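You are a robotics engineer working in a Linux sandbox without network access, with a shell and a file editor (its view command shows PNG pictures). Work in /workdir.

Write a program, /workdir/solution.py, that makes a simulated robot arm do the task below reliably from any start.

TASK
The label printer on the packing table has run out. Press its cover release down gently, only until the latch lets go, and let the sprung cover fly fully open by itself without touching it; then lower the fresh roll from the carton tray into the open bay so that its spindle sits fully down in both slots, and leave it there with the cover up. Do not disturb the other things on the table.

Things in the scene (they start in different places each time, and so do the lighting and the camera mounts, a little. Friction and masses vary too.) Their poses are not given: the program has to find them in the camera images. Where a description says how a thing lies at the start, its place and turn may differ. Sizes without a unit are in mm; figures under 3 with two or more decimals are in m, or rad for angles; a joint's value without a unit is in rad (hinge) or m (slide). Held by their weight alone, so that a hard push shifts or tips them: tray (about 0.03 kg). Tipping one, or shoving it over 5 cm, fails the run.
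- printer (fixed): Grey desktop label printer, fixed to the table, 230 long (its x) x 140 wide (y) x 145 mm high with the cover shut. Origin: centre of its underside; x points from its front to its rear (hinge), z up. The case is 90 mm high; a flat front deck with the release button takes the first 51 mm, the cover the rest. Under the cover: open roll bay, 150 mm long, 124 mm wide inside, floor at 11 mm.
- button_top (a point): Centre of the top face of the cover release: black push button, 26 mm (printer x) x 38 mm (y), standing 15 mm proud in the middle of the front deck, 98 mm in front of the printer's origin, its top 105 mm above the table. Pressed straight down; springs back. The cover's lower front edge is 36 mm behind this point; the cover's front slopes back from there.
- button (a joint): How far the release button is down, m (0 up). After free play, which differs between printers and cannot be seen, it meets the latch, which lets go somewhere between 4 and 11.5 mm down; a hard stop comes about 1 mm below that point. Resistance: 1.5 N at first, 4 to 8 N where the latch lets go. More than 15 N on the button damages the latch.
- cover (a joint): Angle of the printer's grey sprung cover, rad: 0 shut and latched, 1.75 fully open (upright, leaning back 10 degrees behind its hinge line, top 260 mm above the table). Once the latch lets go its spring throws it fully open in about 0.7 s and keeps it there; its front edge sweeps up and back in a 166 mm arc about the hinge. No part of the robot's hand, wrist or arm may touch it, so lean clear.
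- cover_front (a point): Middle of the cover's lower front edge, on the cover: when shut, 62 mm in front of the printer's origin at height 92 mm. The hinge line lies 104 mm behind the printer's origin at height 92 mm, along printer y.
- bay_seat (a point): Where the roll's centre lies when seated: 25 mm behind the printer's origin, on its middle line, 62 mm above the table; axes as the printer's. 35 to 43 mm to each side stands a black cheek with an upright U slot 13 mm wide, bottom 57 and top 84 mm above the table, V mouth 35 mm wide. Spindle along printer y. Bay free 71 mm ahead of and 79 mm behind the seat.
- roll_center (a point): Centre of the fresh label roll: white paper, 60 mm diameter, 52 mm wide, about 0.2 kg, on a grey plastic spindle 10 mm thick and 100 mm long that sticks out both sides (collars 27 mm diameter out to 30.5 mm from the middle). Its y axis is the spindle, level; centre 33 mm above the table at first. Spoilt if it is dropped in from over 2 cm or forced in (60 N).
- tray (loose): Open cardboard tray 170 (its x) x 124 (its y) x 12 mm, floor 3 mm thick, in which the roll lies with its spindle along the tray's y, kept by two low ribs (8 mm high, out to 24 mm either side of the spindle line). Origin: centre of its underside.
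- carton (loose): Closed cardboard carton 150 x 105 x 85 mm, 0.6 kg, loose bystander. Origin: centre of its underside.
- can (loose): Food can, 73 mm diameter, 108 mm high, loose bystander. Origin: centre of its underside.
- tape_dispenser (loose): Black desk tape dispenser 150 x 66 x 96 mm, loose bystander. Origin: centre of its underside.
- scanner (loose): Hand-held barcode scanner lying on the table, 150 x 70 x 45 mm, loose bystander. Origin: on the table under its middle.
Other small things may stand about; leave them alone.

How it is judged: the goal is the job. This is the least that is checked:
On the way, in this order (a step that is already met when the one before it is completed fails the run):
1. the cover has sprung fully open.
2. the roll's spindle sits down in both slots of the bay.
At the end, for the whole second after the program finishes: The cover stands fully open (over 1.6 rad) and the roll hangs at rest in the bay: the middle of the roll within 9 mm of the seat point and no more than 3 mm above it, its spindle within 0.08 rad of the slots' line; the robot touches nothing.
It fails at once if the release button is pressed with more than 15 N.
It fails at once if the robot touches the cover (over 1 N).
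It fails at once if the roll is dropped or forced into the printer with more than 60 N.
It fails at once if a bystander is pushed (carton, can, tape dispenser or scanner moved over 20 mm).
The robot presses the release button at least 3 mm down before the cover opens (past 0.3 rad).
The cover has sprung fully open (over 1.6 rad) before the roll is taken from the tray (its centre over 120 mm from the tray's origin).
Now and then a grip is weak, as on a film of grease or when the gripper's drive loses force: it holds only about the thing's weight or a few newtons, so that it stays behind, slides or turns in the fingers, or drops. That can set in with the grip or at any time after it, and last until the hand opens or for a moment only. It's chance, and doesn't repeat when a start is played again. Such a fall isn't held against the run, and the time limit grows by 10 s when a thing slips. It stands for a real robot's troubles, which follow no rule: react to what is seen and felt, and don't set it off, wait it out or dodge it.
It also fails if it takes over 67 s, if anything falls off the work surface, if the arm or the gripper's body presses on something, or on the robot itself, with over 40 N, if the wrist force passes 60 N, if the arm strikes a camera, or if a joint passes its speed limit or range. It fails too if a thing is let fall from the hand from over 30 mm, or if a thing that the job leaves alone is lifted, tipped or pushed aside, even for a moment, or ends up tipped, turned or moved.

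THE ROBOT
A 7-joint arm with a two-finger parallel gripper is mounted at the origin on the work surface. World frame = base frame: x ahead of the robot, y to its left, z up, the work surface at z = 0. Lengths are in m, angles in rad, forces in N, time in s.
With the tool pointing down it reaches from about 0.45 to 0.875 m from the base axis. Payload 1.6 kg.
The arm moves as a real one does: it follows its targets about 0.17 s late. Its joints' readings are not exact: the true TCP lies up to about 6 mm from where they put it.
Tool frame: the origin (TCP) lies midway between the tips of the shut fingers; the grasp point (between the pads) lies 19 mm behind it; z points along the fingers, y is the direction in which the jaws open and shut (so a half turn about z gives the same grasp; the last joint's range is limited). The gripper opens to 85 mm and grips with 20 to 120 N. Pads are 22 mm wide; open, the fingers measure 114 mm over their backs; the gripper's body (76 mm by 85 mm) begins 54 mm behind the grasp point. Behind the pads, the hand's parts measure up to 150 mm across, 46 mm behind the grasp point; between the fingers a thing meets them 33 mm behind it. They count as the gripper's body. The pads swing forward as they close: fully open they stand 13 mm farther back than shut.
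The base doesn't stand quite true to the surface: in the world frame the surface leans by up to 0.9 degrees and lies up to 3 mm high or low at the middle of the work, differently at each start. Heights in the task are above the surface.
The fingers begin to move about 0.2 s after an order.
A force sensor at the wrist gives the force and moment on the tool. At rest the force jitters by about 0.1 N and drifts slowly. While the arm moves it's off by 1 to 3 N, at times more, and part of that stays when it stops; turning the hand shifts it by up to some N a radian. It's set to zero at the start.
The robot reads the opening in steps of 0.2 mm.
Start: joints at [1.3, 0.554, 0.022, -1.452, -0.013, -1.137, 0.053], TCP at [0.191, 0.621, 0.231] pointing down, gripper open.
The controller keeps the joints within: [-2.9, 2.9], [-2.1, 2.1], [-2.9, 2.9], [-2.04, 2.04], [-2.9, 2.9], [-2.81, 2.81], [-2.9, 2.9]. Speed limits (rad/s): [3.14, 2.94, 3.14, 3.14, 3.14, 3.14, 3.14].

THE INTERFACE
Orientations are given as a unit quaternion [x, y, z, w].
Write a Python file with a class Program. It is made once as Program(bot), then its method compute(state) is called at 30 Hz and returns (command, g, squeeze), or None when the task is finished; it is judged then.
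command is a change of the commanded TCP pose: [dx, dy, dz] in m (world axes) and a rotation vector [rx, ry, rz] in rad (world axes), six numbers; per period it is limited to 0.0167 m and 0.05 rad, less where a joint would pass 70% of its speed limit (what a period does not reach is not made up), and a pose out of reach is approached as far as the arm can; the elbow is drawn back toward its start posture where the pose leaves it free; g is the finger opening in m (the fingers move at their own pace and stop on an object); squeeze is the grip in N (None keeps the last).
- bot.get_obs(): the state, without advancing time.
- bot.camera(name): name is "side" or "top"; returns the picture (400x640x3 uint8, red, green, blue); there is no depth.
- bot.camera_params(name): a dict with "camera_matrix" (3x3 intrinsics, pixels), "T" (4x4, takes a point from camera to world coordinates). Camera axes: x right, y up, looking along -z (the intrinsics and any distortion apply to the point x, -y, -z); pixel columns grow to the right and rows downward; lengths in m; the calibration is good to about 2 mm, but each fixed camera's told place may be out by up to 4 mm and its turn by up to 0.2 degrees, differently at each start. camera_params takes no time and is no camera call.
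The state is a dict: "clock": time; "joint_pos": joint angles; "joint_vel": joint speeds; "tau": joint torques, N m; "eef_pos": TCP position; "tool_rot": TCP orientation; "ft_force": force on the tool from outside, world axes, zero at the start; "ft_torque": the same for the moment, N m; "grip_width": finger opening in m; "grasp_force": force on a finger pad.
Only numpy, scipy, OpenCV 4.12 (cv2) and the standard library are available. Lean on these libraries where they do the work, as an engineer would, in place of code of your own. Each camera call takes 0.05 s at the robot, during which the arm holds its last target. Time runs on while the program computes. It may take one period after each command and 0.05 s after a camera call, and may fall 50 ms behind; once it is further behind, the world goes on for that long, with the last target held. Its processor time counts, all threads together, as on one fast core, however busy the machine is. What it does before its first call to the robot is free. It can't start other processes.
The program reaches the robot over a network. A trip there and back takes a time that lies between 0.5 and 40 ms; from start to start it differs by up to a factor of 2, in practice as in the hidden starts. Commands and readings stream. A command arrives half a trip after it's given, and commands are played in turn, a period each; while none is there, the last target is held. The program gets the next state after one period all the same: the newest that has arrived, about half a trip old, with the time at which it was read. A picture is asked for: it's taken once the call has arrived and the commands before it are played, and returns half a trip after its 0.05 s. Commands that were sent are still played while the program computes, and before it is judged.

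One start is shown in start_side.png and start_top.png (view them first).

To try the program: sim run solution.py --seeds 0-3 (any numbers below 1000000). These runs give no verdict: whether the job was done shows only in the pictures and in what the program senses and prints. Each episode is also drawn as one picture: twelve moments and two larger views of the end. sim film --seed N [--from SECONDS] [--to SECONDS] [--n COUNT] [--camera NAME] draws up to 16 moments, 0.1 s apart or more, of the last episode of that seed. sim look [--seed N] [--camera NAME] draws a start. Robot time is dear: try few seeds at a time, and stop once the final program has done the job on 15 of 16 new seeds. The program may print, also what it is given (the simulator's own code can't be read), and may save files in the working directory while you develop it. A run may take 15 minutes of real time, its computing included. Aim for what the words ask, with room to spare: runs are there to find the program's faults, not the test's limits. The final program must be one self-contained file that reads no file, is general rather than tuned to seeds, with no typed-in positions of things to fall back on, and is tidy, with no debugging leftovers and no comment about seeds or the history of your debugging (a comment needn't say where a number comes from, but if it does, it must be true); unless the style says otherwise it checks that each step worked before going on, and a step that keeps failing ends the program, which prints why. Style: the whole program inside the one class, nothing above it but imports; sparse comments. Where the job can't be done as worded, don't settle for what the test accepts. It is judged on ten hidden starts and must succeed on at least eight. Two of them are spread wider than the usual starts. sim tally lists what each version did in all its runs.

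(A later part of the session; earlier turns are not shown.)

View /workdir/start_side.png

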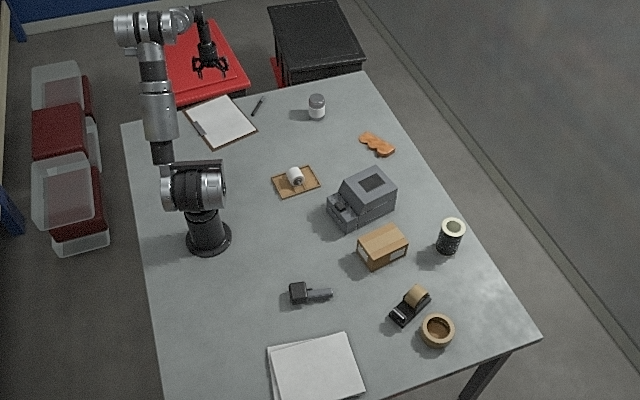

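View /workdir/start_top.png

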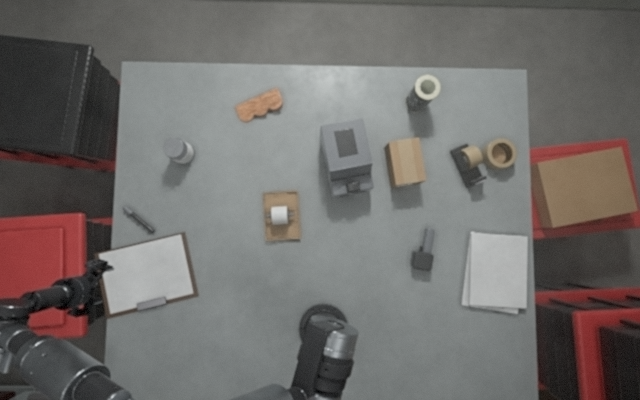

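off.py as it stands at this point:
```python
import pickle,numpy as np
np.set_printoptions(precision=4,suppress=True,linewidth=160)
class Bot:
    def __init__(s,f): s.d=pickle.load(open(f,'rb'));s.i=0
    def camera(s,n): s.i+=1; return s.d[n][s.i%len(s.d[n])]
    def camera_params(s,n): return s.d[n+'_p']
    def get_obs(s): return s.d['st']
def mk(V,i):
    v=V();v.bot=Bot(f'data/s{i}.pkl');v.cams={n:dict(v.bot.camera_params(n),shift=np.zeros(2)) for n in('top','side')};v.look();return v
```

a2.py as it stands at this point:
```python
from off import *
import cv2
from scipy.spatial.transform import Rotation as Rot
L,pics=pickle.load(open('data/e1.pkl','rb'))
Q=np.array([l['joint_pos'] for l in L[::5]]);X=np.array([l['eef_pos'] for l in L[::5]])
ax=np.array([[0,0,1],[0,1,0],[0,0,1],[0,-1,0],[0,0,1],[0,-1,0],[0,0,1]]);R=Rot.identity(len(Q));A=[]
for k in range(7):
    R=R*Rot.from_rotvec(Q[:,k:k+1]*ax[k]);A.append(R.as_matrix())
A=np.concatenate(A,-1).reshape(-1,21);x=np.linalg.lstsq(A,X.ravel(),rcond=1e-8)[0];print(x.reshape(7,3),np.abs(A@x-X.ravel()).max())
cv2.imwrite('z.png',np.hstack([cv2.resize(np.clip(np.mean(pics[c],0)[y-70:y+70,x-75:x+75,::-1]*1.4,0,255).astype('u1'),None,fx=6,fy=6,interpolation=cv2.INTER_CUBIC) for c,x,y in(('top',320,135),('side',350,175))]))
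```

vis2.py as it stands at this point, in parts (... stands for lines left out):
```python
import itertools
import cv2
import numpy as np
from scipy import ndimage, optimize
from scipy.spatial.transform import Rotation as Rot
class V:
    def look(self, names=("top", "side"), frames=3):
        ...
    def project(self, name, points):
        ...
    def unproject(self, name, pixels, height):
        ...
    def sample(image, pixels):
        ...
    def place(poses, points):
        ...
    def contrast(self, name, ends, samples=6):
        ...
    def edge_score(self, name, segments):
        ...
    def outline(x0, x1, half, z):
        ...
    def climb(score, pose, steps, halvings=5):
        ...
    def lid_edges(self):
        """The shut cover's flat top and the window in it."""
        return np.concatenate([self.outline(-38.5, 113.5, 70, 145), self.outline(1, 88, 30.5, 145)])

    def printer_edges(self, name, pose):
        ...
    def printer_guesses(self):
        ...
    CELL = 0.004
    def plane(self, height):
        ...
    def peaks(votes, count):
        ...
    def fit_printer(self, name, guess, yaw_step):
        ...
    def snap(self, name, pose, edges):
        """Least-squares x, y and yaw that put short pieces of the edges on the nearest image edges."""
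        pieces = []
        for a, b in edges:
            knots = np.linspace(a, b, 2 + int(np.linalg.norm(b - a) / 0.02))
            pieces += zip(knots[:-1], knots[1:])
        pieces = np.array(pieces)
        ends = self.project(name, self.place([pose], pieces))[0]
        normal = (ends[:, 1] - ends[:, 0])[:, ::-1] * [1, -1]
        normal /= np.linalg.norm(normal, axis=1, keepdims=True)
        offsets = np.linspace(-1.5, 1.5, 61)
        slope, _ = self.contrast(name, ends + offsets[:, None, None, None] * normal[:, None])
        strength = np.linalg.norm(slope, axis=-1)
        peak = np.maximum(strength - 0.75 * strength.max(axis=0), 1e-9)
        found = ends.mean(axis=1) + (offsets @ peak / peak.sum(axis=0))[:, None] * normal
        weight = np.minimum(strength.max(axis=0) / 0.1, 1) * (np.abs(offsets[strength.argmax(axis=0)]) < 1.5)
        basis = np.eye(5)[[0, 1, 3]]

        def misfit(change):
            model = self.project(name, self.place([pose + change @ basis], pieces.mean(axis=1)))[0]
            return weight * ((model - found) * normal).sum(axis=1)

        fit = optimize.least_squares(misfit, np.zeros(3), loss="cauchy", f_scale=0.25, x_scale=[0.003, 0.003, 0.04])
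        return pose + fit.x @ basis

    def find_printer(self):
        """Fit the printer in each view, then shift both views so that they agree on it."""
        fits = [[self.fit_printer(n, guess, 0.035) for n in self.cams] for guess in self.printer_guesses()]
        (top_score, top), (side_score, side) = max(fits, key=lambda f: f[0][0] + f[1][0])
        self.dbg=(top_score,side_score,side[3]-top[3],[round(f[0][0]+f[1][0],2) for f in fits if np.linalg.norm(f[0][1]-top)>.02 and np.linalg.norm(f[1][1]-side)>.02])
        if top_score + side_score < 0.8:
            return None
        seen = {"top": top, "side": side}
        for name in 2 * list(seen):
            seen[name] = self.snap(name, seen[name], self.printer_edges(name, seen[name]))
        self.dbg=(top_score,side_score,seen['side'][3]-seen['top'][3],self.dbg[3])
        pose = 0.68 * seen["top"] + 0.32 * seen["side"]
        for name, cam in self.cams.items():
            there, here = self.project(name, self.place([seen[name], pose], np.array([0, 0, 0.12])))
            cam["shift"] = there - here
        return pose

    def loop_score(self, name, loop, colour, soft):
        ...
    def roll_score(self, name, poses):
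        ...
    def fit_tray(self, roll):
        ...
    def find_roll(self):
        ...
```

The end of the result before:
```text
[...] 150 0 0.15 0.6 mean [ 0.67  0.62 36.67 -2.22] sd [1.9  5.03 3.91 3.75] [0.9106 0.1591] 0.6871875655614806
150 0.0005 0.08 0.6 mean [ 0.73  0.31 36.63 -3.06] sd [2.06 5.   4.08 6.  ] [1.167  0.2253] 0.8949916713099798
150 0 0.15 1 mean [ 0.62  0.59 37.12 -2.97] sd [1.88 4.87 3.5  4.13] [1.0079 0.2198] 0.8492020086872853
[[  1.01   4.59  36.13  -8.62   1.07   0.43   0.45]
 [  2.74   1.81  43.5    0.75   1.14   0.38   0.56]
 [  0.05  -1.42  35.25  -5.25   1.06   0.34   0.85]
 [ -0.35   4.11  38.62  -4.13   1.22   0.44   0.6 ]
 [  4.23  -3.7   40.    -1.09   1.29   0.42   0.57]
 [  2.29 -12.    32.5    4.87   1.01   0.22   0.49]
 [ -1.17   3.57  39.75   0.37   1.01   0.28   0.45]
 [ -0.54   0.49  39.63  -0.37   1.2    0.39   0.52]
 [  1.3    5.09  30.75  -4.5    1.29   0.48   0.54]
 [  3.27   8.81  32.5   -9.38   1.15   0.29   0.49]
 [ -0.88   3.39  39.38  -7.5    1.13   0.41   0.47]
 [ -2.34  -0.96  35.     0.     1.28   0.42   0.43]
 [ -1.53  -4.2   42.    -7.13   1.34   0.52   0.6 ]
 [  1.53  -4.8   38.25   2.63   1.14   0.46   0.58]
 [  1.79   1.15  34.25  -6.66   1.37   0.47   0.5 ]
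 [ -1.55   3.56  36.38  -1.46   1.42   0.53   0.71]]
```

```bash
cd /workdir; cat > a3.py <<'E'
from off import *
from scipy.spatial.transform import Rotation as Rot
L,_=pickle.load(open('data/e1.pkl','rb'));L=[l for l in L if 12<l['clock']<17.5]
F=np.array([l['ft_force'] for l in L]);M=np.array([l['ft_torque'] for l in L]);F-=F[:20].mean(0);M-=M[:20].mean(0)
A=np.concatenate([np.cross(np.eye(3),f).T for f in F]);r=np.linalg.lstsq(A,M.ravel())[0];print(r,Rot.from_quat(L[0]['tool_rot']).inv().apply(r))
E
python3 a3.py
cat > solution.py <<'E'
import itertools

import cv2
import numpy as np
from scipy import ndimage, optimize
from scipy.spatial.transform import Rotation as Rot


class Program:
    """Opens the label printer by its cover release and loads the fresh roll.

    A pose is (x, y, z, yaw, tilt about the body's x). Model dimensions are in mm, all else in m.
    The steps are generators that yield one command a period and raise RuntimeError when they fail.
    """

    RATE = 30
    CELL = 0.004
    SQUEEZE = 50.0
    OPEN, AJAR = 0.085, 0.074
    DEPTH = 0.018  # the held roll's centre behind the TCP
    SENSOR = 0.18  # the force sensor behind the TCP
    CRUISE = 0.145  # TCP height above the table between the tray and the bay

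    def __init__(self, bot):
        self.bot = bot
        self.cams = {n: dict(bot.camera_params(n), shift=np.zeros(2)) for n in ("top", "side")}
        self.state = bot.get_obs()
        self.pos, self.rot = np.array(self.state["eef_pos"]), Rot.from_quat(self.state["tool_rot"])
        self.home = self.pos
        self.opening = self.OPEN
        self.holding = False
        self.printer = None
        self.rise = np.zeros(3)  # from where the cameras see a point to where the arm finds it
        self.job = self.run()

    def compute(self, state):
        self.state = state
        try:
            return next(self.job, None)
        except RuntimeError as error:
            print(f"Stopped: {error}.")
            return None

    # The job

    def run(self):
        for _ in range(3):
            self.look()
            self.printer = self.find_printer()
            roll = self.find_roll([0.033])
            if self.printer is not None and roll is not None:
                break
        else:
            raise RuntimeError(f"cannot find the {'printer' if self.printer is None else 'roll'}")
        yield from self.open_cover()
        for _ in range(4):
            try:
                yield from self.pick(roll)
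                yield from self.seat()
            except RuntimeError as error:
                print(f"Setback: {error}.")
                if self.holding:
                    yield from self.put_back(roll)
            yield from self.withdraw()
            roll = yield from self.relocate_roll()
            if self.is_seated(roll):
                if not self.cover_is_open():
                    raise RuntimeError("the cover no longer stands open")
                print("Done: the roll is seated and the cover is up.")
                return
        raise RuntimeError("the roll is not seated after four tries")

    def open_cover(self):
        self.opening = 0.0
        rot = self.pressing_turn()
        above = self.at(-99, 0, 220)
        midway = (self.pos + above) / 2
        midway[:2] *= 0.55 / np.linalg.norm(midway[:2])
        yield from self.move([midway, above], rot, 0.4)
        for aim in (-99, -94, -104):
            yield from self.move([self.at(aim, 0, 120)], speed=0.2)
            yield from self.settle()
            yield from self.press()
            yield from self.move([self.at(aim - 3, 0, 125)], speed=0.1)
            for _ in range(3):
                yield from self.wait(0.2)
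                self.look(["side"])
                if self.cover_is_open():
                    return
            print("Setback: the cover has not opened.")
        raise RuntimeError("the cover does not open")

    def pressing_turn(self):
        """Lean away from the cover as far as the elbow allows; close to the base, lean sideways."""
        back, aside = np.mgrid[-0.04:0.25:0.02, -0.4:0.41:0.1].reshape(2, -1)
        turns = Rot.from_euler("z", self.printer[3]) * Rot.from_euler("YX", np.c_[-back, np.pi + aside])
        shoulder, wrist = [0, 0, 0.281], self.at(-98, 0, 95) - turns.apply([0, 0, 0.309])
        cramp = np.maximum(0.465 - np.linalg.norm(wrist - shoulder, axis=1), 0)
        return turns[int(np.argmax(back + 3 * np.minimum(back, 0) - np.abs(aside) / 2 - 30 * cramp))]

    def press(self):
        """Ease the button down until the cover is seen to move."""
        rest = yield from self.tare()
        floor = self.at(0, 0, 94)[2]
        while self.wrench()[2] - rest[2] < 0.8:
            if self.pos[2] < floor:
                return
            yield from self.step(self.pos - [0, 0, 0.008 / self.RATE])
        top = self.state["eef_pos"][2]
        lid = self.project("side", self.place([self.printer], np.mgrid[-10:110:4, -66:67:4, 145:146].T[0] / 1000))
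        glance = lambda: cv2.blur(np.float32(self.sample(self.bot.camera("side"), lid)[0]), (3, 3))
        shut = glance()
        for tick in itertools.count(1):
            force = self.wrench()[2] - rest[2]
            if force > 10 or top - self.pos[2] > 0.015:
                break
            if tick % 3 == 0 and np.mean(np.abs(glance() - shut) > 5 + 0.1 * shut) > 0.06:
                break
            yield from self.step(self.pos - [0, 0, (0.004 if force < 2.7 else 0.0025) / self.RATE])
        tip_corner = np.abs(self.rot.as_matrix()[2, :2]) @ [0.011, 0.007]
        self.rise[2] = np.clip(top - tip_corner - 0.105, -0.009, 0.009)

    def pick(self, roll):
        grasp = roll[:3] + self.rise - [0, 0, self.DEPTH]
        self.opening = self.AJAR if self.is_over_printer(roll) else self.OPEN
        yield from self.move(self.route(grasp), self.gripping_turn(roll[3], grasp), 0.35)
        yield from self.move([grasp + [0, 0, 0.045]], speed=0.25)
        yield from self.settle()
        if (yield from self.lower(grasp[2], 0.04, 5.0)) is not None:
            raise RuntimeError("the hand met something on its way down to the roll")
        self.opening = 0.0
        yield from self.wait(0.9)
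        self.holding = True
        yield from self.move([self.pos + [0, 0, 0.02]], speed=0.08)

    def seat(self):
        """Lower the roll into the bay, stepping aside from whatever it meets above the slots' bottom."""
        seat = self.at(25, 0, 62) - [0, 0, self.DEPTH]
        axes = Rot.from_euler("z", self.printer[3])
        yield from self.move(self.route(self.at(0, 0, 0)), self.gripping_turn(self.printer[3], seat), 0.25)
        yield from self.move([seat + [0, 0, 0.056]], speed=0.12)
        yield from self.settle()
        last_shove = 0
        for _ in range(12):
            load = yield from self.lower(seat[2] - 0.012, 0.009, 2.0, slow_below=seat[2] + 0.005)
            if load is None:
                raise RuntimeError("the spindle found no slots")
            force, moment = axes.inv().apply(load.reshape(2, 3))
            height = self.pos[2] - seat[2]
            slanted = abs(force[0]) > (0.3 if height > 0.004 else 1.0) * force[2]
            shove = np.sign(force[0]) * slanted
            if height < 0.016 and not slanted:
                return
            if height > 0.034 or not slanted or (height > 0.016 and shove == -last_shove):
                cheek = np.sign(moment[0] - (self.SENSOR - self.DEPTH) * force[1])
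                sidestep, last_shove = [0, -cheek * (0.009 if height > 0.034 else 0.005), 0.001], 0
            else:
                sidestep, last_shove = [shove * (0.0012 if shove == -last_shove else 0.0024), 0, 0], shove
            yield from self.step(self.pos + [0, 0, 0.001])
            yield from self.move([self.pos + axes.apply(sidestep)], speed=0.05, ramp=0.2)
            yield from self.wait(0.25)
        raise RuntimeError("the spindle will not go down into the slots")

    def put_back(self, roll):
        grasp = roll[:3] + self.rise - [0, 0, self.DEPTH]
        try:
            yield from self.move(self.route(grasp), self.gripping_turn(roll[3], grasp), 0.25)
            yield from self.move([grasp + [0, 0, 0.02]], speed=0.2)
            yield from self.settle()
            yield from self.lower(grasp[2] - 0.005, 0.01, 2.0)
        except RuntimeError:
            if self.holding:
                raise

    def withdraw(self):
        """Let go and take the arm out of the cameras' way."""
        if self.holding:
            self.holding, self.opening = False, self.AJAR
            yield from self.wait(0.7)
        yield from self.move([[*self.pos[:2], max(self.pos[2], 0.115)]], speed=0.15)
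        swing = np.arctan2(self.home[1], self.home[0]) - np.arctan2(self.pos[1], self.pos[0])
        path = self.route(self.home, self.home[2])
        yield from self.move(path, Rot.from_euler("z", swing) * self.rot, 0.42)
        yield from self.settle()

    def relocate_roll(self):
        """The roll's pose, once it lies still."""
        before = None
        for _ in range(12):
            self.look(frames=2)
            roll = self.find_roll([0.033, 0.065, 0.105])
            if roll is not None:
                if self.is_seated(roll) or (before is not None and np.linalg.norm((roll - before)[:2]) < 0.002):
                    return roll
            before = roll
            yield from self.wait(0.1)
        raise RuntimeError("cannot find the roll lying still")

    # Places and paths

    def at(self, *point):
        """Where the arm finds a point given in the printer's frame, in mm."""
        return self.place([self.printer], np.array(point) / 1000)[0] + self.rise

    def in_printer(self, point):
        return 1000 * Rot.from_euler("z", -self.printer[3]).apply(point[:3] - self.printer[:3])

    def is_over_printer(self, point):
        return np.all(np.abs(self.in_printer(point)[:2]) < [115, 70])

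    def is_seated(self, roll):
        near = np.all(np.abs(self.in_printer(roll) - [25, 0, 62]) < [6, 9, 12])
        return near and abs(np.sin(roll[3] - self.printer[3])) < 0.25

    def route(self, goal, height=CRUISE):
        """Up, then across in front of the open cover to a point above the goal."""
        (x0, y0, _), (x1, y1, _) = self.in_printer(self.pos), self.in_printer(goal)
        corners = [(min(x0, -10), y0), (min(x1, -10), y1), (x1, y1)]
        return [self.at(x0, y0, 1000 * self.CRUISE)] + [self.at(x, y, 1000 * height) for x, y in corners]

    def gripping_turn(self, yaw, goal):
        """Hand down with the jaws along yaw, by the shorter way that keeps the last joint in range."""
        heading = self.rot.as_euler("ZYX")[0]
        swing = np.arctan2(goal[1], goal[0]) - np.arctan2(self.pos[1], self.pos[0])
        turn = (yaw - heading) % np.pi - np.pi / 2
        last_joint = self.state["joint_pos"][6] + swing - turn
        if abs(last_joint) > 2.5:
            turn += np.pi
        return Rot.from_euler("ZX", [heading + turn, np.pi])

    # Motion and touch

    def step(self, pos, rot=None):
        rot = self.rot if rot is None else rot
        command = np.r_[pos - self.pos, (rot * self.rot.inv()).as_rotvec()]
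        self.pos, self.rot = pos, rot
        yield command, self.opening, self.SQUEEZE
        if self.holding and self.state["grip_width"] < 0.05:
            self.holding, self.opening = False, self.AJAR
            raise RuntimeError("the roll is not in the hand")

    def wait(self, seconds):
        for _ in range(round(seconds * self.RATE)):
            yield from self.step(self.pos)

    def move(self, waypoints, rot=None, speed=0.2, ramp=0.45):
        """Follow the waypoints with rounded corners, turning to rot on the way."""
        start, points = self.rot, np.array([self.pos, *waypoints])
        turn = np.zeros(3) if rot is None else (rot * start.inv()).as_rotvec()
        along = np.r_[0, np.cumsum(np.linalg.norm(np.diff(points, axis=0), axis=1) + 1e-9)]
        share = np.linspace(0, 1, 2 + int(self.RATE * max(along[-1] / speed, np.linalg.norm(turn) / 1.1)))
        path = np.column_stack([np.interp(share * along[-1], along, p) for p in points.T] + [share])
        half = int(ramp * self.RATE / 2)
        window = np.hanning(2 * half + 3)
        path = ndimage.convolve1d(np.pad(path, ((half, half), (0, 0)), "edge"), window / window.sum(), axis=0)
        for row in path[1:]:
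            yield from self.step(row[:3], Rot.from_rotvec(row[3] * turn) * start)

    def settle(self):
        """Let the arm catch up, and make up whatever the controller left out."""
        pos, rot = self.pos, self.rot
        for _ in range(3):
            yield from self.wait(0.25)
            for _ in range(12):
                now, turned = np.array(self.state["eef_pos"]), Rot.from_quat(self.state["tool_rot"])
                if np.linalg.norm(now - pos) < 0.001 and (turned * rot.inv()).magnitude() < 0.01:
                    return
                yield from self.step(pos)
            self.pos, self.rot = now, turned
            yield from self.move([pos], rot, 0.05)
        raise RuntimeError("the arm cannot reach its target")

    def wrench(self):
        return np.r_[self.state["ft_force"], self.state["ft_torque"]]

    def tare(self):
        readings = []
        for _ in range(5):
            yield from self.step(self.pos)
            readings.append(self.wrench())
        return np.mean(readings, axis=0)

    def lower(self, floor, speed, limit, slow_below=-np.inf):
        """Go down to floor, or stop where a force over limit is met and return that contact's wrench."""
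        rest = yield from self.tare()
        while np.linalg.norm((self.wrench() - rest)[:3]) < limit:
            if self.pos[2] <= floor:
                return None
            stride = speed / self.RATE * (0.45 if self.pos[2] < slow_below else 1)
            yield from self.step(np.r_[self.pos[:2], max(self.pos[2] - stride, floor)])
        contact, loads = np.r_[self.pos[:2], self.state["eef_pos"][2]], []
        for _ in range(5):
            loads.append(self.wrench() - rest)
            yield from self.step(contact)
        return np.mean(loads, axis=0)

    # Cameras and model fitting

    def look(self, names=("top", "side"), frames=3):
        for name in names:
            image = np.mean([self.bot.camera(name) for _ in range(frames)], axis=0, dtype=np.float32)
            level = np.log(cv2.GaussianBlur(image, (0, 0), 0.7 if name == "side" else 0.4) + 25)
            slopes = [cv2.Scharr(level, -1, *order, scale=1 / 32) for order in ((1, 0), (0, 1))]
            self.cams[name].update(level=level, slopes=slopes)

    def project(self, name, points):
        cam = self.cams[name]
        p = (points - cam["T"][:3, 3]) @ ((cam["T"][:3, :3] * [1, -1, -1]) @ cam["camera_matrix"].T)
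        return p[..., :2] / p[..., 2:] + cam["shift"]

    def plane(self, height):
        x, y = np.mgrid[0.15:1.0:self.CELL, -0.7:0.7:self.CELL]
        return np.dstack([x, y, np.full_like(x, height)])

    @staticmethod
    def sample(image, pixels):
        grid = pixels.reshape(len(pixels), -1, 2).astype(np.float32)
        return cv2.remap(image, grid, None, cv2.INTER_CUBIC).reshape(*pixels.shape[:-1], -1)

    @staticmethod
    def place(poses, points):
        """Body points in the world, once for each pose."""
        poses = np.asarray(poses)
        turns = Rot.from_euler("ZX", poses[:, 3:]).as_matrix()
        world = points.reshape(-1, 3) @ turns.transpose(0, 2, 1) + poses[:, None, :3]
        return world.reshape(len(poses), *points.shape)

    @staticmethod
    def outline(x0, x1, half_width, z):
        corners = np.array([[x0, -half_width, z], [x1, -half_width, z], [x1, half_width, z], [x0, half_width, z]])
        return np.stack([corners, np.roll(corners, -1, axis=0)], axis=1) / 1000

    @staticmethod
    def peaks(votes, count):
        found = np.argwhere(votes == ndimage.maximum_filter(votes, 7))
        return found[np.argsort(-votes[tuple(found.T)])[:count]]

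    @staticmethod
    def climb(score, pose, steps, halvings=4):
        """Pattern search on batches of poses; returns the best score and its pose."""
        moves = np.array(list(itertools.product(*[(0, -s, s) if s else (0,) for s in steps])))
        for _ in range(halvings):
            for _ in range(6):
                values = score(pose + moves)
                best = np.argmax(values)
                pose = pose + moves[best]
                if best == 0:
                    break
            moves = moves / 2
        return values[best], pose

    def contrast(self, name, ends, samples=6):
        """Mean colour slope across each image segment, and the segment's length."""
        span = ends[..., 1, :] - ends[..., 0, :]
        length = np.linalg.norm(span, axis=-1) + 1e-6
        pixels = ends[..., :1, :] + (np.arange(samples)[:, None] + 0.5) / samples * span[..., None, :]
        du, dv = (self.sample(slope, pixels).mean(axis=-2) for slope in self.cams[name]["slopes"])
        return (du * span[..., 1:] - dv * span[..., :1]) / length[..., None], length

    def edge_score(self, name, segments):
        slope, length = self.contrast(name, self.project(name, segments))
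        strength = np.sqrt((slope ** 2).mean(axis=-1))
        return np.average(strength / (strength + 0.05), axis=-1, weights=length)

    def loop_score(self, name, loop, colour):
        """How much more of a colour there is inside a clockwise outline than outside it."""
        pixels = self.project(name, loop)
        slope, length = self.contrast(name, np.stack([np.roll(pixels, -1, axis=1), pixels], axis=2), 4)
        inward = slope @ colour
        return np.average(inward / (np.abs(inward) + 0.2), axis=-1, weights=length)

    def snap(self, name, pose, edges):
        """Least-squares x, y and yaw that put short pieces of the edges on the nearest image edges."""
        knots = [np.linspace(a, b, 2 + int(np.linalg.norm(b - a) / 0.02)) for a, b in edges]
        pieces = np.concatenate([np.stack([k[:-1], k[1:]], axis=1) for k in knots])
        ends = self.project(name, self.place([pose], pieces))[0]
        normal = (ends[:, 1] - ends[:, 0])[:, ::-1] * [1, -1]
        normal /= np.linalg.norm(normal, axis=1, keepdims=True)
        offsets = np.linspace(-1.5, 1.5, 61)
        slope, _ = self.contrast(name, ends + offsets[:, None, None, None] * normal[:, None])
        strength = np.linalg.norm(slope, axis=-1)
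        crest = np.maximum(strength - 0.75 * strength.max(axis=0), 1e-9)
        found = ends.mean(axis=1) + (offsets @ crest / crest.sum(axis=0))[:, None] * normal
        weight = np.minimum(strength.max(axis=0) / 0.1, 1) * (np.abs(offsets[strength.argmax(axis=0)]) < 1.5)
        basis = np.eye(5)[[0, 1, 3]]

        def misfit(change):
            model = self.project(name, self.place([pose + change @ basis], pieces.mean(axis=1)))[0]
            return weight * ((model - found) * normal).sum(axis=1)

        fit = optimize.least_squares(misfit, np.zeros(3), loss="cauchy", f_scale=0.25, x_scale=[0.003, 0.003, 0.04])
        return pose + fit.x @ basis

    # Seeing the printer

    def lid_edges(self):
        """The shut cover's flat top and the window in it."""
        return np.concatenate([self.outline(-38.5, 113.5, 70, 145), self.outline(1, 88, 30.5, 145)])

    def printer_edges(self, name, pose):
        eye = Rot.from_euler("z", -pose[3]).apply(self.cams[name]["T"][:3, 3] - pose[:3])
        y = 70 * np.sign(eye[1])
        lines = [[[-62, side, 92], [-38.5, side, 145]] for side in (-70, 70)]
        if abs(eye[1]) > 0.3:
            lines += [[[-115, y, 0], [115, y, 0]], [[-115, y, 0], [-115, y, 90]], [[115, y, 0], [115, y, 145]]]
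        if eye[0] < -0.35:
            lines += [[[-115, -70, 0], [-115, 70, 0]], [[-115, -y, 0], [-115, -y, 90]]]
        deck, button = self.outline(-115, -64, 70, 90)[[0, 2, 3]], self.outline(-111, -85, 19, 105)
        return np.concatenate([self.lid_edges(), deck, button, np.array(lines) / 1000])

    def printer_guesses(self):
        """Poses at which the lid's edges show in both views, warped to the lid's height."""
        plane = self.plane(0.145)
        maps = [self.sample(cam["level"], self.project(n, plane)).mean(axis=-1) for n, cam in self.cams.items()]
        dx, dy = np.stack([np.gradient(cv2.GaussianBlur(m, (0, 0), 0.7)) for m in maps], axis=1)
        yaws = np.radians(np.arange(-88, 89, 4), dtype=np.float32)
        votes = np.zeros((len(yaws), *plane.shape[:2]), np.float32)
        for vote, yaw in zip(votes, yaws):
            ends = self.place([[0, 0, 0, yaw, 0]], self.lid_edges())[0, :, :, 1::-1] / self.CELL + 36
            for k, normal in enumerate((yaw + np.pi / 2, yaw)):
                kernel = np.zeros((73, 73), np.float32)
                cv2.polylines(kernel, np.round(ends[k::2]).astype(np.int32), False, 1.0)
                across = np.abs(dx * np.cos(normal) + dy * np.sin(normal))
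                along = np.abs(dy * np.cos(normal) - dx * np.sin(normal))
                vote += cv2.filter2D(((across - along) / (across + along + 0.03)).sum(axis=0), -1, kernel)
        return [np.array([*plane[i, j, :2], 0, yaws[k], 0]) for k, i, j in self.peaks(votes, 4)]

    def fit_printer(self, name, guess):
        edges = self.printer_edges(name, guess)
        score = lambda poses: self.edge_score(name, self.place(poses, edges))
        shifts = np.arange(-6, 7) * 0.003
        near = guess + list(itertools.product(shifts, shifts, [0], [-0.035, 0, 0.035], [0]))
        return self.climb(score, near[np.argmax(score(near))], (0.002, 0.002, 0, 0.02, 0))

    def find_printer(self):
        """Fit the printer in each view, then shift both views so that they agree on it."""
        fits = [[self.fit_printer(n, guess) for n in self.cams] for guess in self.printer_guesses()]
        (top_score, top), (side_score, side) = max(fits, key=lambda fit: fit[0][0] + fit[1][0])
        if top_score + side_score < 0.85:
            return None
        seen = {"top": top, "side": side}
        for name in 2 * list(seen):
            seen[name] = self.snap(name, seen[name], self.printer_edges(name, seen[name]))
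        pose = (2 * seen["top"] + seen["side"]) / 3
        for name, cam in self.cams.items():
            there, here = self.project(name, self.place([seen[name], pose], np.array([0, 0, 0.12])))
            cam["shift"] = cam["shift"] + there - here
        return pose

    def cover_is_open(self):
        """Swing the cover's near wall and front face about the hinge to their best match in the side view."""
        wall = np.array([[104, -70, 92], [-62, -70, 92], [-38.5, -70, 145], [113.5, -70, 145]])
        far = wall * [1, -1, 1]
        lines = np.array([wall[:2], wall[1:3], wall[2:], far[1:3], [wall[1], far[1]], [wall[2], far[2]]])
        hinge, angles = np.array([104, 0, 92]), np.arange(0, 1.9, 0.01)
        swung = (lines - hinge) @ Rot.from_euler("y", -angles[:, None]).as_matrix()[:, None] + hinge
        scores = self.edge_score("side", self.place([self.printer], swung / 1000)[0])
        return angles[np.argmax(scores)] > 1.62

    # Seeing the roll

    def roll_score(self, poses):
        """How well a white cylinder with a dark collar on its near end matches both views."""
        centre, total = poses[:, None, :3], 0
        spindle = self.place(poses, np.array([[0, 1.0, 0]])) - centre
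        angles = np.linspace(0, np.pi, 7)[:, None]
        for name, cam in self.cams.items():
            view = cam["T"][:3, 3] - centre
            facing = (spindle * view).sum(axis=-1, keepdims=True) / np.linalg.norm(view, axis=-1, keepdims=True)
            axis = np.where(facing < 0, -spindle, spindle)
            side = np.cross(axis, view)
            side /= np.linalg.norm(side, axis=-1, keepdims=True)
            arc = np.cos(angles) * side + np.sin(angles) * np.cross(side, axis)
            far_rim = 0.031 * arc - 0.027 * axis
            paper = centre + np.concatenate([far_rim, -far_rim], axis=1)
            collar = centre + 0.028 * axis + 0.015 * np.concatenate([arc[:, 1:], -arc[:, 1:]], axis=1)
            total += self.loop_score(name, paper, [0, 0, 1])
            total += 0.7 * np.abs(facing).ravel() * self.loop_score(name, collar, [0, -1, 0])
        return total

    def roll_guesses(self, height):
        """Places where both views show a white spot of the roll's size."""
        plane, spots = self.plane(height + 0.012), []
        for name, cam in self.cams.items():
            white = self.sample(cam["level"][..., 2], self.project(name, plane))[..., 0]
            spots.append(cv2.GaussianBlur(white, (0, 0), 3.5) - cv2.GaussianBlur(white, (0, 0), 10))
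        return [[*plane[i, j, :2], height] for i, j in self.peaks(np.minimum(*spots) + spots[0], 5)]

    def fit_tray(self, roll):
        rim = np.concatenate([np.linspace(a, b, 4, endpoint=False) for a, b in self.outline(-85, 85, -62, 7)])
        score = lambda poses: sum(self.loop_score(n, self.place(poses, rim), [1, 0, -1]) for n in self.cams)
        starts = [np.array([*roll[:2], 0, roll[3] + turn, 0]) for turn in (0, np.pi / 2)]
        return max((self.climb(score, s, (0.004, 0.004, 0.002, 0.06, 0)) for s in starts), key=lambda fit: fit[0])

    def find_roll(self, heights):
        starts = [np.array([*place, yaw, 0]) for height in heights for place in self.roll_guesses(height)
                  for yaw in np.arange(4) * np.pi / 4]
        rough = sorted((self.climb(self.roll_score, s, (0.004, 0.004, 0, 0.2, 0), 1) for s in starts),
                       key=lambda fit: -fit[0])
        score, roll = max((self.climb(self.roll_score, s, (0.002, 0.002, 0.004, 0.08, 0)) for _, s in rough[:4]),
                          key=lambda fit: fit[0])
        if score < 0.55:
            return None
        if self.is_over_printer(roll):
            return roll
        # Off the printer the roll's height is known better than the views can tell it.
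        eye = self.cams["top"]["T"][:3, 3]
        roll[:3] += (roll[:3] - eye) * (0.033 - roll[2]) / (roll[2] - eye[2])
        score, tray = self.fit_tray(roll)
        if score > 0.35 and abs((roll - tray)[:2] @ [np.cos(tray[3]), np.sin(tray[3])]) < 0.008:
            roll[3] = tray[3]
        return roll
E
cat > dbg.py <<'E'

import pickle,time,os
np.set_printoptions(precision=3,suppress=True,linewidth=170)
Base=Program
class Rec:
    def __init__(s,b,o): s.b=b;s.o=o;s.get_obs=b.get_obs;s.camera_params=b.camera_params
    def camera(s,n):
        im=s.b.camera(n)
        if s.o.inlook: s.o.pics[-1].setdefault(n,[]).append(im)
        return im
class Program(Base):
    def __init__(s,bot):
        s.log=[];s.pics=[];s.tag='';s.inlook=False;super().__init__(Rec(bot,s))
    def say(s,*a): print('%.1f'%s.state['clock'],*a)
    def compute(s,st):
        s.log.append(dict(st,p=s.pos.copy(),tag=s.tag,hold=s.holding));r=super().compute(st)
        if r is None:
            n='data/r%d.pkl'%(time.time_ns()//1000%10**10)
            Q=np.abs([l['joint_pos'] for l in s.log]).max(0);H=[(l['grasp_force'],l['grip_width']*1e3) for l in s.log if l['hold']] or [(0,0)]
            print(n,'qmax',Q.round(2),'grip',np.min(H,0).round(1),np.max(H,0).round(1))
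            pickle.dump(dict(log=s.log,pics=s.pics,P=s.printer,cams={k:{j:c[j] for j in('T','camera_matrix','shift')} for k,c in s.cams.items()}),open(n,'wb'))
        return r
    def look(s,*a,**k):
        s.pics.append({'t':s.state['clock']});s.inlook=True;super().look(*a,**k);s.inlook=False
    def find_roll(s,h):
        r=super().find_roll(h)
        if r is None or s.printer is None: s.say('no roll')
        else: s.say('roll',s.in_printer(r).round(1),'yaw %.2f tilt %.2f'%((r[3]-s.printer[3]+1.57)%np.pi-1.57,r[4]),'score',s.roll_score(r[None]))
        return r
    def open_cover(s):
        yield from super().open_cover()
        F=np.array([l['ft_force'] for l in s.log[s.i0:]]);s.say('open; button peak %.1f'%np.linalg.norm(F-F[:5].mean(0),axis=1).max())
    def press(s):
        s.tag='press';s.i0=len(s.log);t=s.state['clock'];yield from super().press()
        s.say('pressed from %.1f'%t,'P',s.printer[[0,1,3]],'rise %.1f'%(s.rise[2]*1e3),'z %.1f'%((s.pos[2]-s.rise[2])*1e3),'lean',s.rot.as_euler('ZYX')[1:]);s.tag=''
    def lower(s,*a,**k):
        s.tag='lower';t=s.state['clock'];r=yield from super().lower(*a,**k);s.tag=''
        if r is not None: s.say('touch (%.1f)'%t,(s.in_printer(s.pos-s.rise)-[25,0,62-s.DEPTH*1e3]).round(1),Rot.from_euler('z',-s.printer[3]).apply(r.reshape(2,3)).ravel().round(2))
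        return r
E
cat solution.py dbg.py > d.py; sim run d.py --seeds 9-11
```

```text
[ 0.0086 -0.0022 -0.188 ] [-0.01   -0.0002  0.188 ]
seed 9: ran (33.21 s, 0.98 s of it while the program computed)
  peaks (forces smoothed over 0.04 s; joint_speed as a share of its limit): {'wrist_N': 14.61, 'joint_speed': 0.6}
  printed:
    0.0 roll [-23.1 314.5  33. ] yaw 0.44 tilt 0.00 score [0.908]
    9.3 pressed from 5.1 P [ 0.506 -0.084  0.16 ] rise -0.2 z 103.5 lean [-0.1   -2.742]
    10.2 open; button peak 6.2
    26.5 touch (19.2) [-0. -0.  1.] [-1.36  1.45  7.67  0.17  0.23 -0.01]
    31.2 roll [23.   1.9 73. ] yaw -0.00 tilt 0.00 score [1.128]
    Done: the roll is seated and the cover is up.
    data/r6442604595.pkl qmax [1.3  0.85 0.96 2.03 0.79 1.18 1.44] grip [51.6 58.3] [54.4 58.3]
seed 10: ran (38.06 s, 0.86 s of it while the program computed)
  peaks (forces smoothed over 0.04 s; joint_speed as a share of its limit): {'wrist_N': 7.74, 'joint_speed': 0.24}
  printed:
    0.0 roll [  22.2 -251.1   33. ] yaw 0.57 tilt 0.00 score [0.938]
    10.8 pressed from 4.4 P [ 0.577  0.044 -0.215] rise 1.8 z 96.5 lean [-0.12   3.142]
    11.8 open; button peak 7.7
    25.0 touch (20.4) [ 0.   0.  19.7] [ 1.72  0.1   2.82 -0.04 -0.3   0.02]
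    26.6 touch (25.6) [ 2.4  0.  17.1] [ 1.56 -0.01  2.63 -0.02 -0.27  0.02]
    28.2 touch (27.1) [ 4.8  0.  13.7] [ 2.38 -0.13  1.34 -0.02 -0.4   0.05]
    31.6 touch (28.8) [7.2 0.  0.8] [-0.82  0.28  4.57  0.    0.17 -0.01]
    36.1 roll [23.4 -3.4 67. ] yaw -0.06 tilt 0.00 score [1.183]
    Done: the roll is seated and the cover is up.
    data/r6448405839.pkl qmax [1.3  0.77 0.59 2.01 0.43 1.14 2.04] grip [53.7 58.3] [54.1 58.3]
seed 11: ran (36.91 s, 1.38 s of it while the program computed)
  peaks (forces smoothed over 0.04 s; joint_speed as a share of its limit): {'wrist_N': 13.52, 'joint_speed': 0.4}
  printed:
    0.0 roll [-142.1  307.9   33. ] yaw 0.04 tilt 0.00 score [0.966]
    9.4 pressed from 5.0 P [ 0.508 -0.115 -0.274] rise -0.9 z 102.5 lean [0.02  2.742]
    10.3 open; button peak 6.5
    24.0 touch (19.6) [ 0.   0.  21.5] [ 1.6   0.25  3.16  0.07 -0.31 -0.03]
    25.5 touch (24.5) [ 2.4  0.  19. ] [ 1.86 -0.19  2.9   0.07 -0.3  -0.04]
    27.1 touch (26.1) [ 4.8  0.  16.2] [ 2.31  0.13  2.06  0.09 -0.38 -0.08]
    30.2 touch (27.6) [7.2 0.  2.3] [-1.31  0.52  5.47  0.04  0.22 -0.02]
    34.9 roll [26.1 -0.8 58. ] yaw 0.01 tilt 0.00 score [1.176]
    Done: the roll is seated and the cover is up.
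    data/r6449203553.pkl qmax [1.3  0.79 0.78 2.03 0.6  1.14 1.92] grip [52.  58.3] [54.3 58.3]
seed 9 drawn, picture: /workdir/pics/film_20_9.png
seed 10 drawn, picture: /workdir/pics/film_20_10.png
seed 11 drawn, picture: /workdir/pics/film_20_11.png
3 run
```

View /workdir/pics/film_20_9.png

```bash
cd /workdir; cat > ends.py <<'E'
import sys,glob,cv2
from off import *
from solution import Program
def load(f):
    d=pickle.load(open(f,'rb'));v=Program.__new__(Program);v.cams=d['cams'];v.printer=d['P'];v.rise=np.zeros(3);return d,v
def crop(v,ims,n,pt,h=40,k=6):
    c=v.project(n,v.at(*pt)).astype(int)-h
    im=np.mean(ims,0)[c[1]:c[1]+2*h,c[0]:c[0]+2*h,::-1]
    return cv2.resize((255*(im/255)**.7).astype('u1'),None,fx=k,fy=k,interpolation=cv2.INTER_CUBIC)
if __name__=='__main__':
    R=[]
    for f in sorted(glob.glob('data/r*'))[-int(sys.argv[1]):]:
        d,v=load(f);p=d['pics']
        R.append(np.hstack([crop(v,p[1]['side'],'side',(-70,0,140)),crop(v,p[-1]['top'],'top',(25,0,62)),crop(v,p[-1]['side'],'side',(25,0,62))]))
    cv2.imwrite('z.png',np.vstack(R))
E
python3 ends.py 3; python3 - <<'E'
from off import *
for f in('r6442604595','r6449203553'):
  L=pickle.load(open(f'data/{f}.pkl','rb'))['log']
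  for l in L[::3]:
    if 7<l['clock']<10: print(round(l['clock'],2),l['p'],((l['eef_pos']-l['p'])*1e3).round(1),l['ft_force'].round(1))
  print(max(L,key=lambda l:np.abs(l['joint_vel']).max())['clock'])
E
```

View /workdir/z.png

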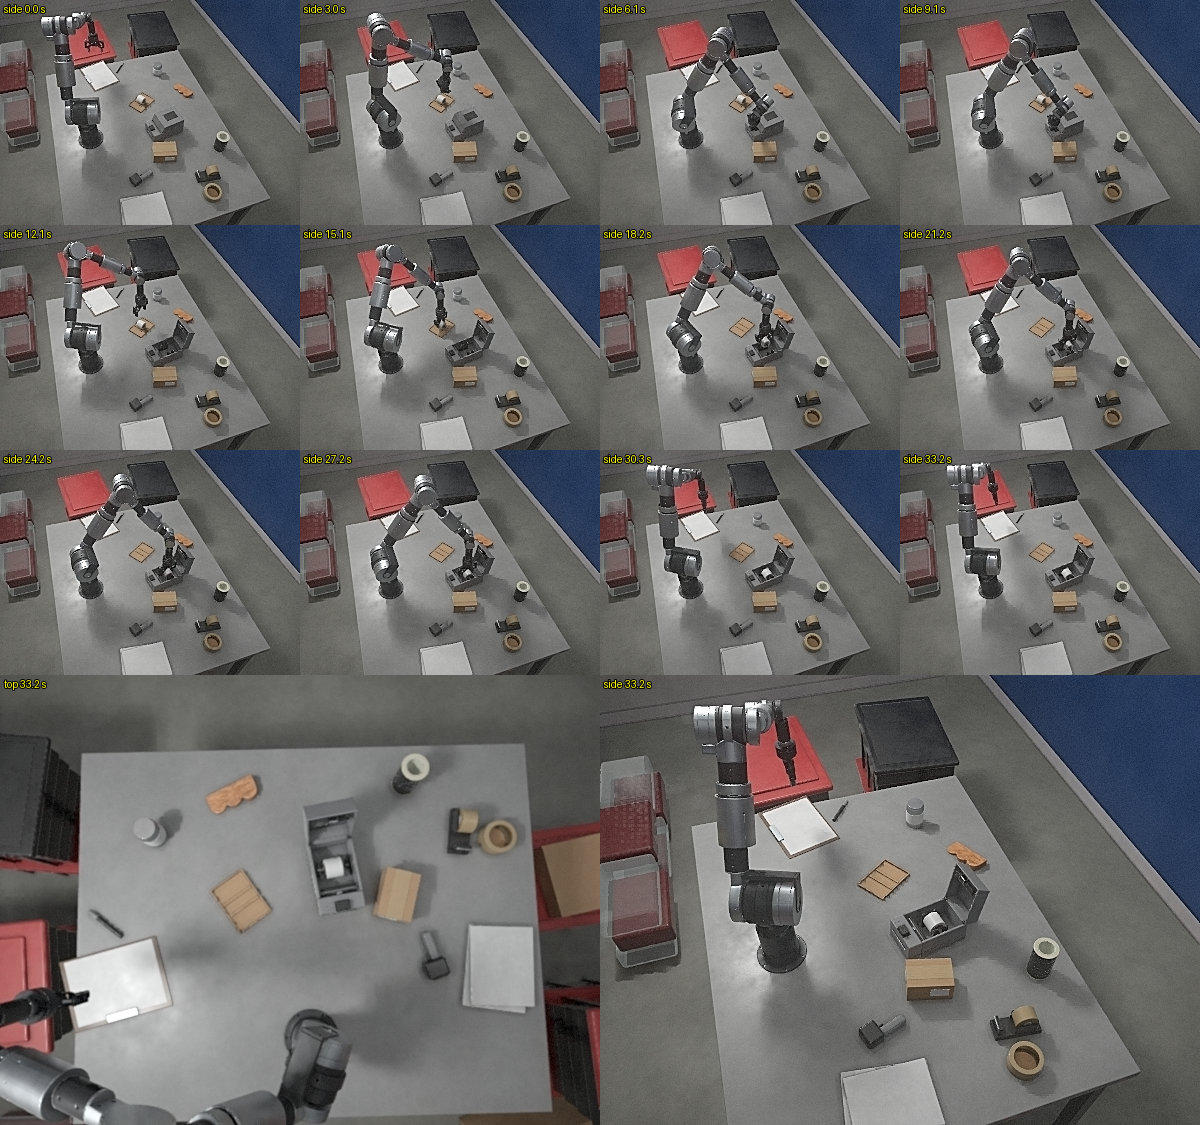

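```text
7.11 [ 0.4078 -0.0993  0.1064] [0.2 0.4 1.1] [-1.  -1.3  0.7]
7.29 [ 0.4078 -0.0993  0.1061] [0.2 0.4 1. ] [-1.2 -1.3  2.4]
7.47 [ 0.4078 -0.0993  0.1058] [0.2 0.4 0.9] [-1.4 -1.4  2.8]
7.65 [ 0.4078 -0.0993  0.1056] [0.2 0.4 0.8] [-1.4 -1.4  3.1]
7.83 [ 0.4078 -0.0993  0.1053] [0.2 0.4 0.7] [-1.3 -1.3  3.1]
8.02 [ 0.4078 -0.0993  0.1051] [0.2 0.4 0.7] [-1.4 -1.4  3.3]
8.2 [ 0.4078 -0.0993  0.1048] [0.2 0.4 0.7] [-1.4 -1.5  3.4]
8.38 [ 0.4078 -0.0993  0.1045] [0.2 0.4 0.7] [-1.5 -1.5  3.7]
8.57 [ 0.4078 -0.0993  0.1043] [0.2 0.4 0.7] [-1.6 -1.6  3.7]
8.74 [ 0.4078 -0.0993  0.104 ] [0.2 0.4 0.7] [-1.6 -1.4  3.8]
8.93 [ 0.4078 -0.0993  0.1038] [0.2 0.4 0.7] [-1.5 -1.5  3.9]
9.11 [ 0.4078 -0.0993  0.1035] [0.2 0.4 0.7] [-1.6 -1.6  3.7]
9.28 [ 0.4078 -0.0993  0.1033] [0.2 0.4 0.7] [-1.5 -1.5  3.3]
9.47 [ 0.4078 -0.0993  0.1037] [0.3 0.4 0.1] [-1.7 -1.7  5.6]
9.57 [ 0.4074 -0.0993  0.1065] [ 0.7  0.5 -2.6] [-1.6 -1.7  5.7]
9.67 [ 0.4065 -0.0995  0.1128] [ 1.5  0.7 -8.8] [-1.5 -2.4  5.2]
9.77 [ 0.4055 -0.0996  0.1199] [  2.2   0.8 -13.5] [ 2.1 -1.8  2.3]
9.87 [ 0.405  -0.0997  0.1239] [  0.6   1.1 -11.4] [-1.1 -1.6  0.1]
9.97 [ 0.4049 -0.0997  0.1248] [ 0.4  0.6 -5.4] [-1.1 -0.9 -0.9]
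11.4417
7.03 [ 0.4123 -0.0881  0.1055] [ 0.  -0.2  0.9] [-0.7  1.6  1.3]
7.19 [ 0.4123 -0.0881  0.1051] [ 0.  -0.1  0.6] [-0.8  1.3  1.5]
7.36 [ 0.4123 -0.0881  0.1047] [ 0.1 -0.1  0.6] [-0.8  1.5  2.9]
7.53 [ 0.4123 -0.0881  0.1044] [ 0.1 -0.1  0.5] [-0.8  1.1  3.3]
7.69 [ 0.4123 -0.0881  0.1042] [ 0.1 -0.1  0.4] [-0.8  1.   3.8]
7.87 [ 0.4123 -0.0881  0.1039] [ 0.1 -0.1  0.4] [-0.7  0.6  3.7]
8.03 [ 0.4123 -0.0881  0.1037] [ 0.1 -0.1  0.4] [-0.8  0.5  3.8]
8.2 [ 0.4123 -0.0881  0.1034] [ 0.1 -0.1  0.4] [-0.5  0.4  4.1]
8.37 [ 0.4123 -0.0881  0.1032] [ 0.1 -0.1  0.4] [-0.6  0.1  4.3]
8.53 [ 0.4123 -0.0881  0.1029] [ 0.1 -0.1  0.4] [-0.6  0.1  4.3]
8.7 [ 0.4123 -0.0881  0.1027] [ 0.1 -0.1  0.4] [-0.6  0.   4.4]
8.87 [ 0.4123 -0.0881  0.1024] [ 0.1 -0.1  0.3] [-0.5 -0.1  4.6]
9.03 [ 0.4123 -0.0881  0.1022] [ 0.1 -0.   0.3] [-0.6 -0.4  4.6]
9.21 [ 0.4123 -0.0881  0.1019] [ 0.1 -0.   0.3] [-0.4 -0.6  4.5]
9.38 [ 0.4123 -0.0881  0.1017] [ 0.1 -0.   0.3] [-0.4 -0.6  3.4]
9.54 [ 0.4123 -0.0881  0.1017] [ 0.1 -0.1  0.1] [-0.4  0.3  6.4]
9.64 [ 0.412  -0.088   0.1035] [ 0.3 -0.2 -1.7] [-0.3  0.5  6.5]
9.74 [ 0.4113 -0.0878  0.109 ] [ 1.  -0.4 -7. ] [-0.3  0.6  5.9]
9.84 [ 0.4103 -0.0876  0.1167] [  1.7  -0.5 -12.5] [ 2.2 -0.8  3.4]
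9.94 [ 0.4096 -0.0874  0.1222] [ -0.1   0.1 -12.3] [-0.9  1.5  0.4]
32.975
```

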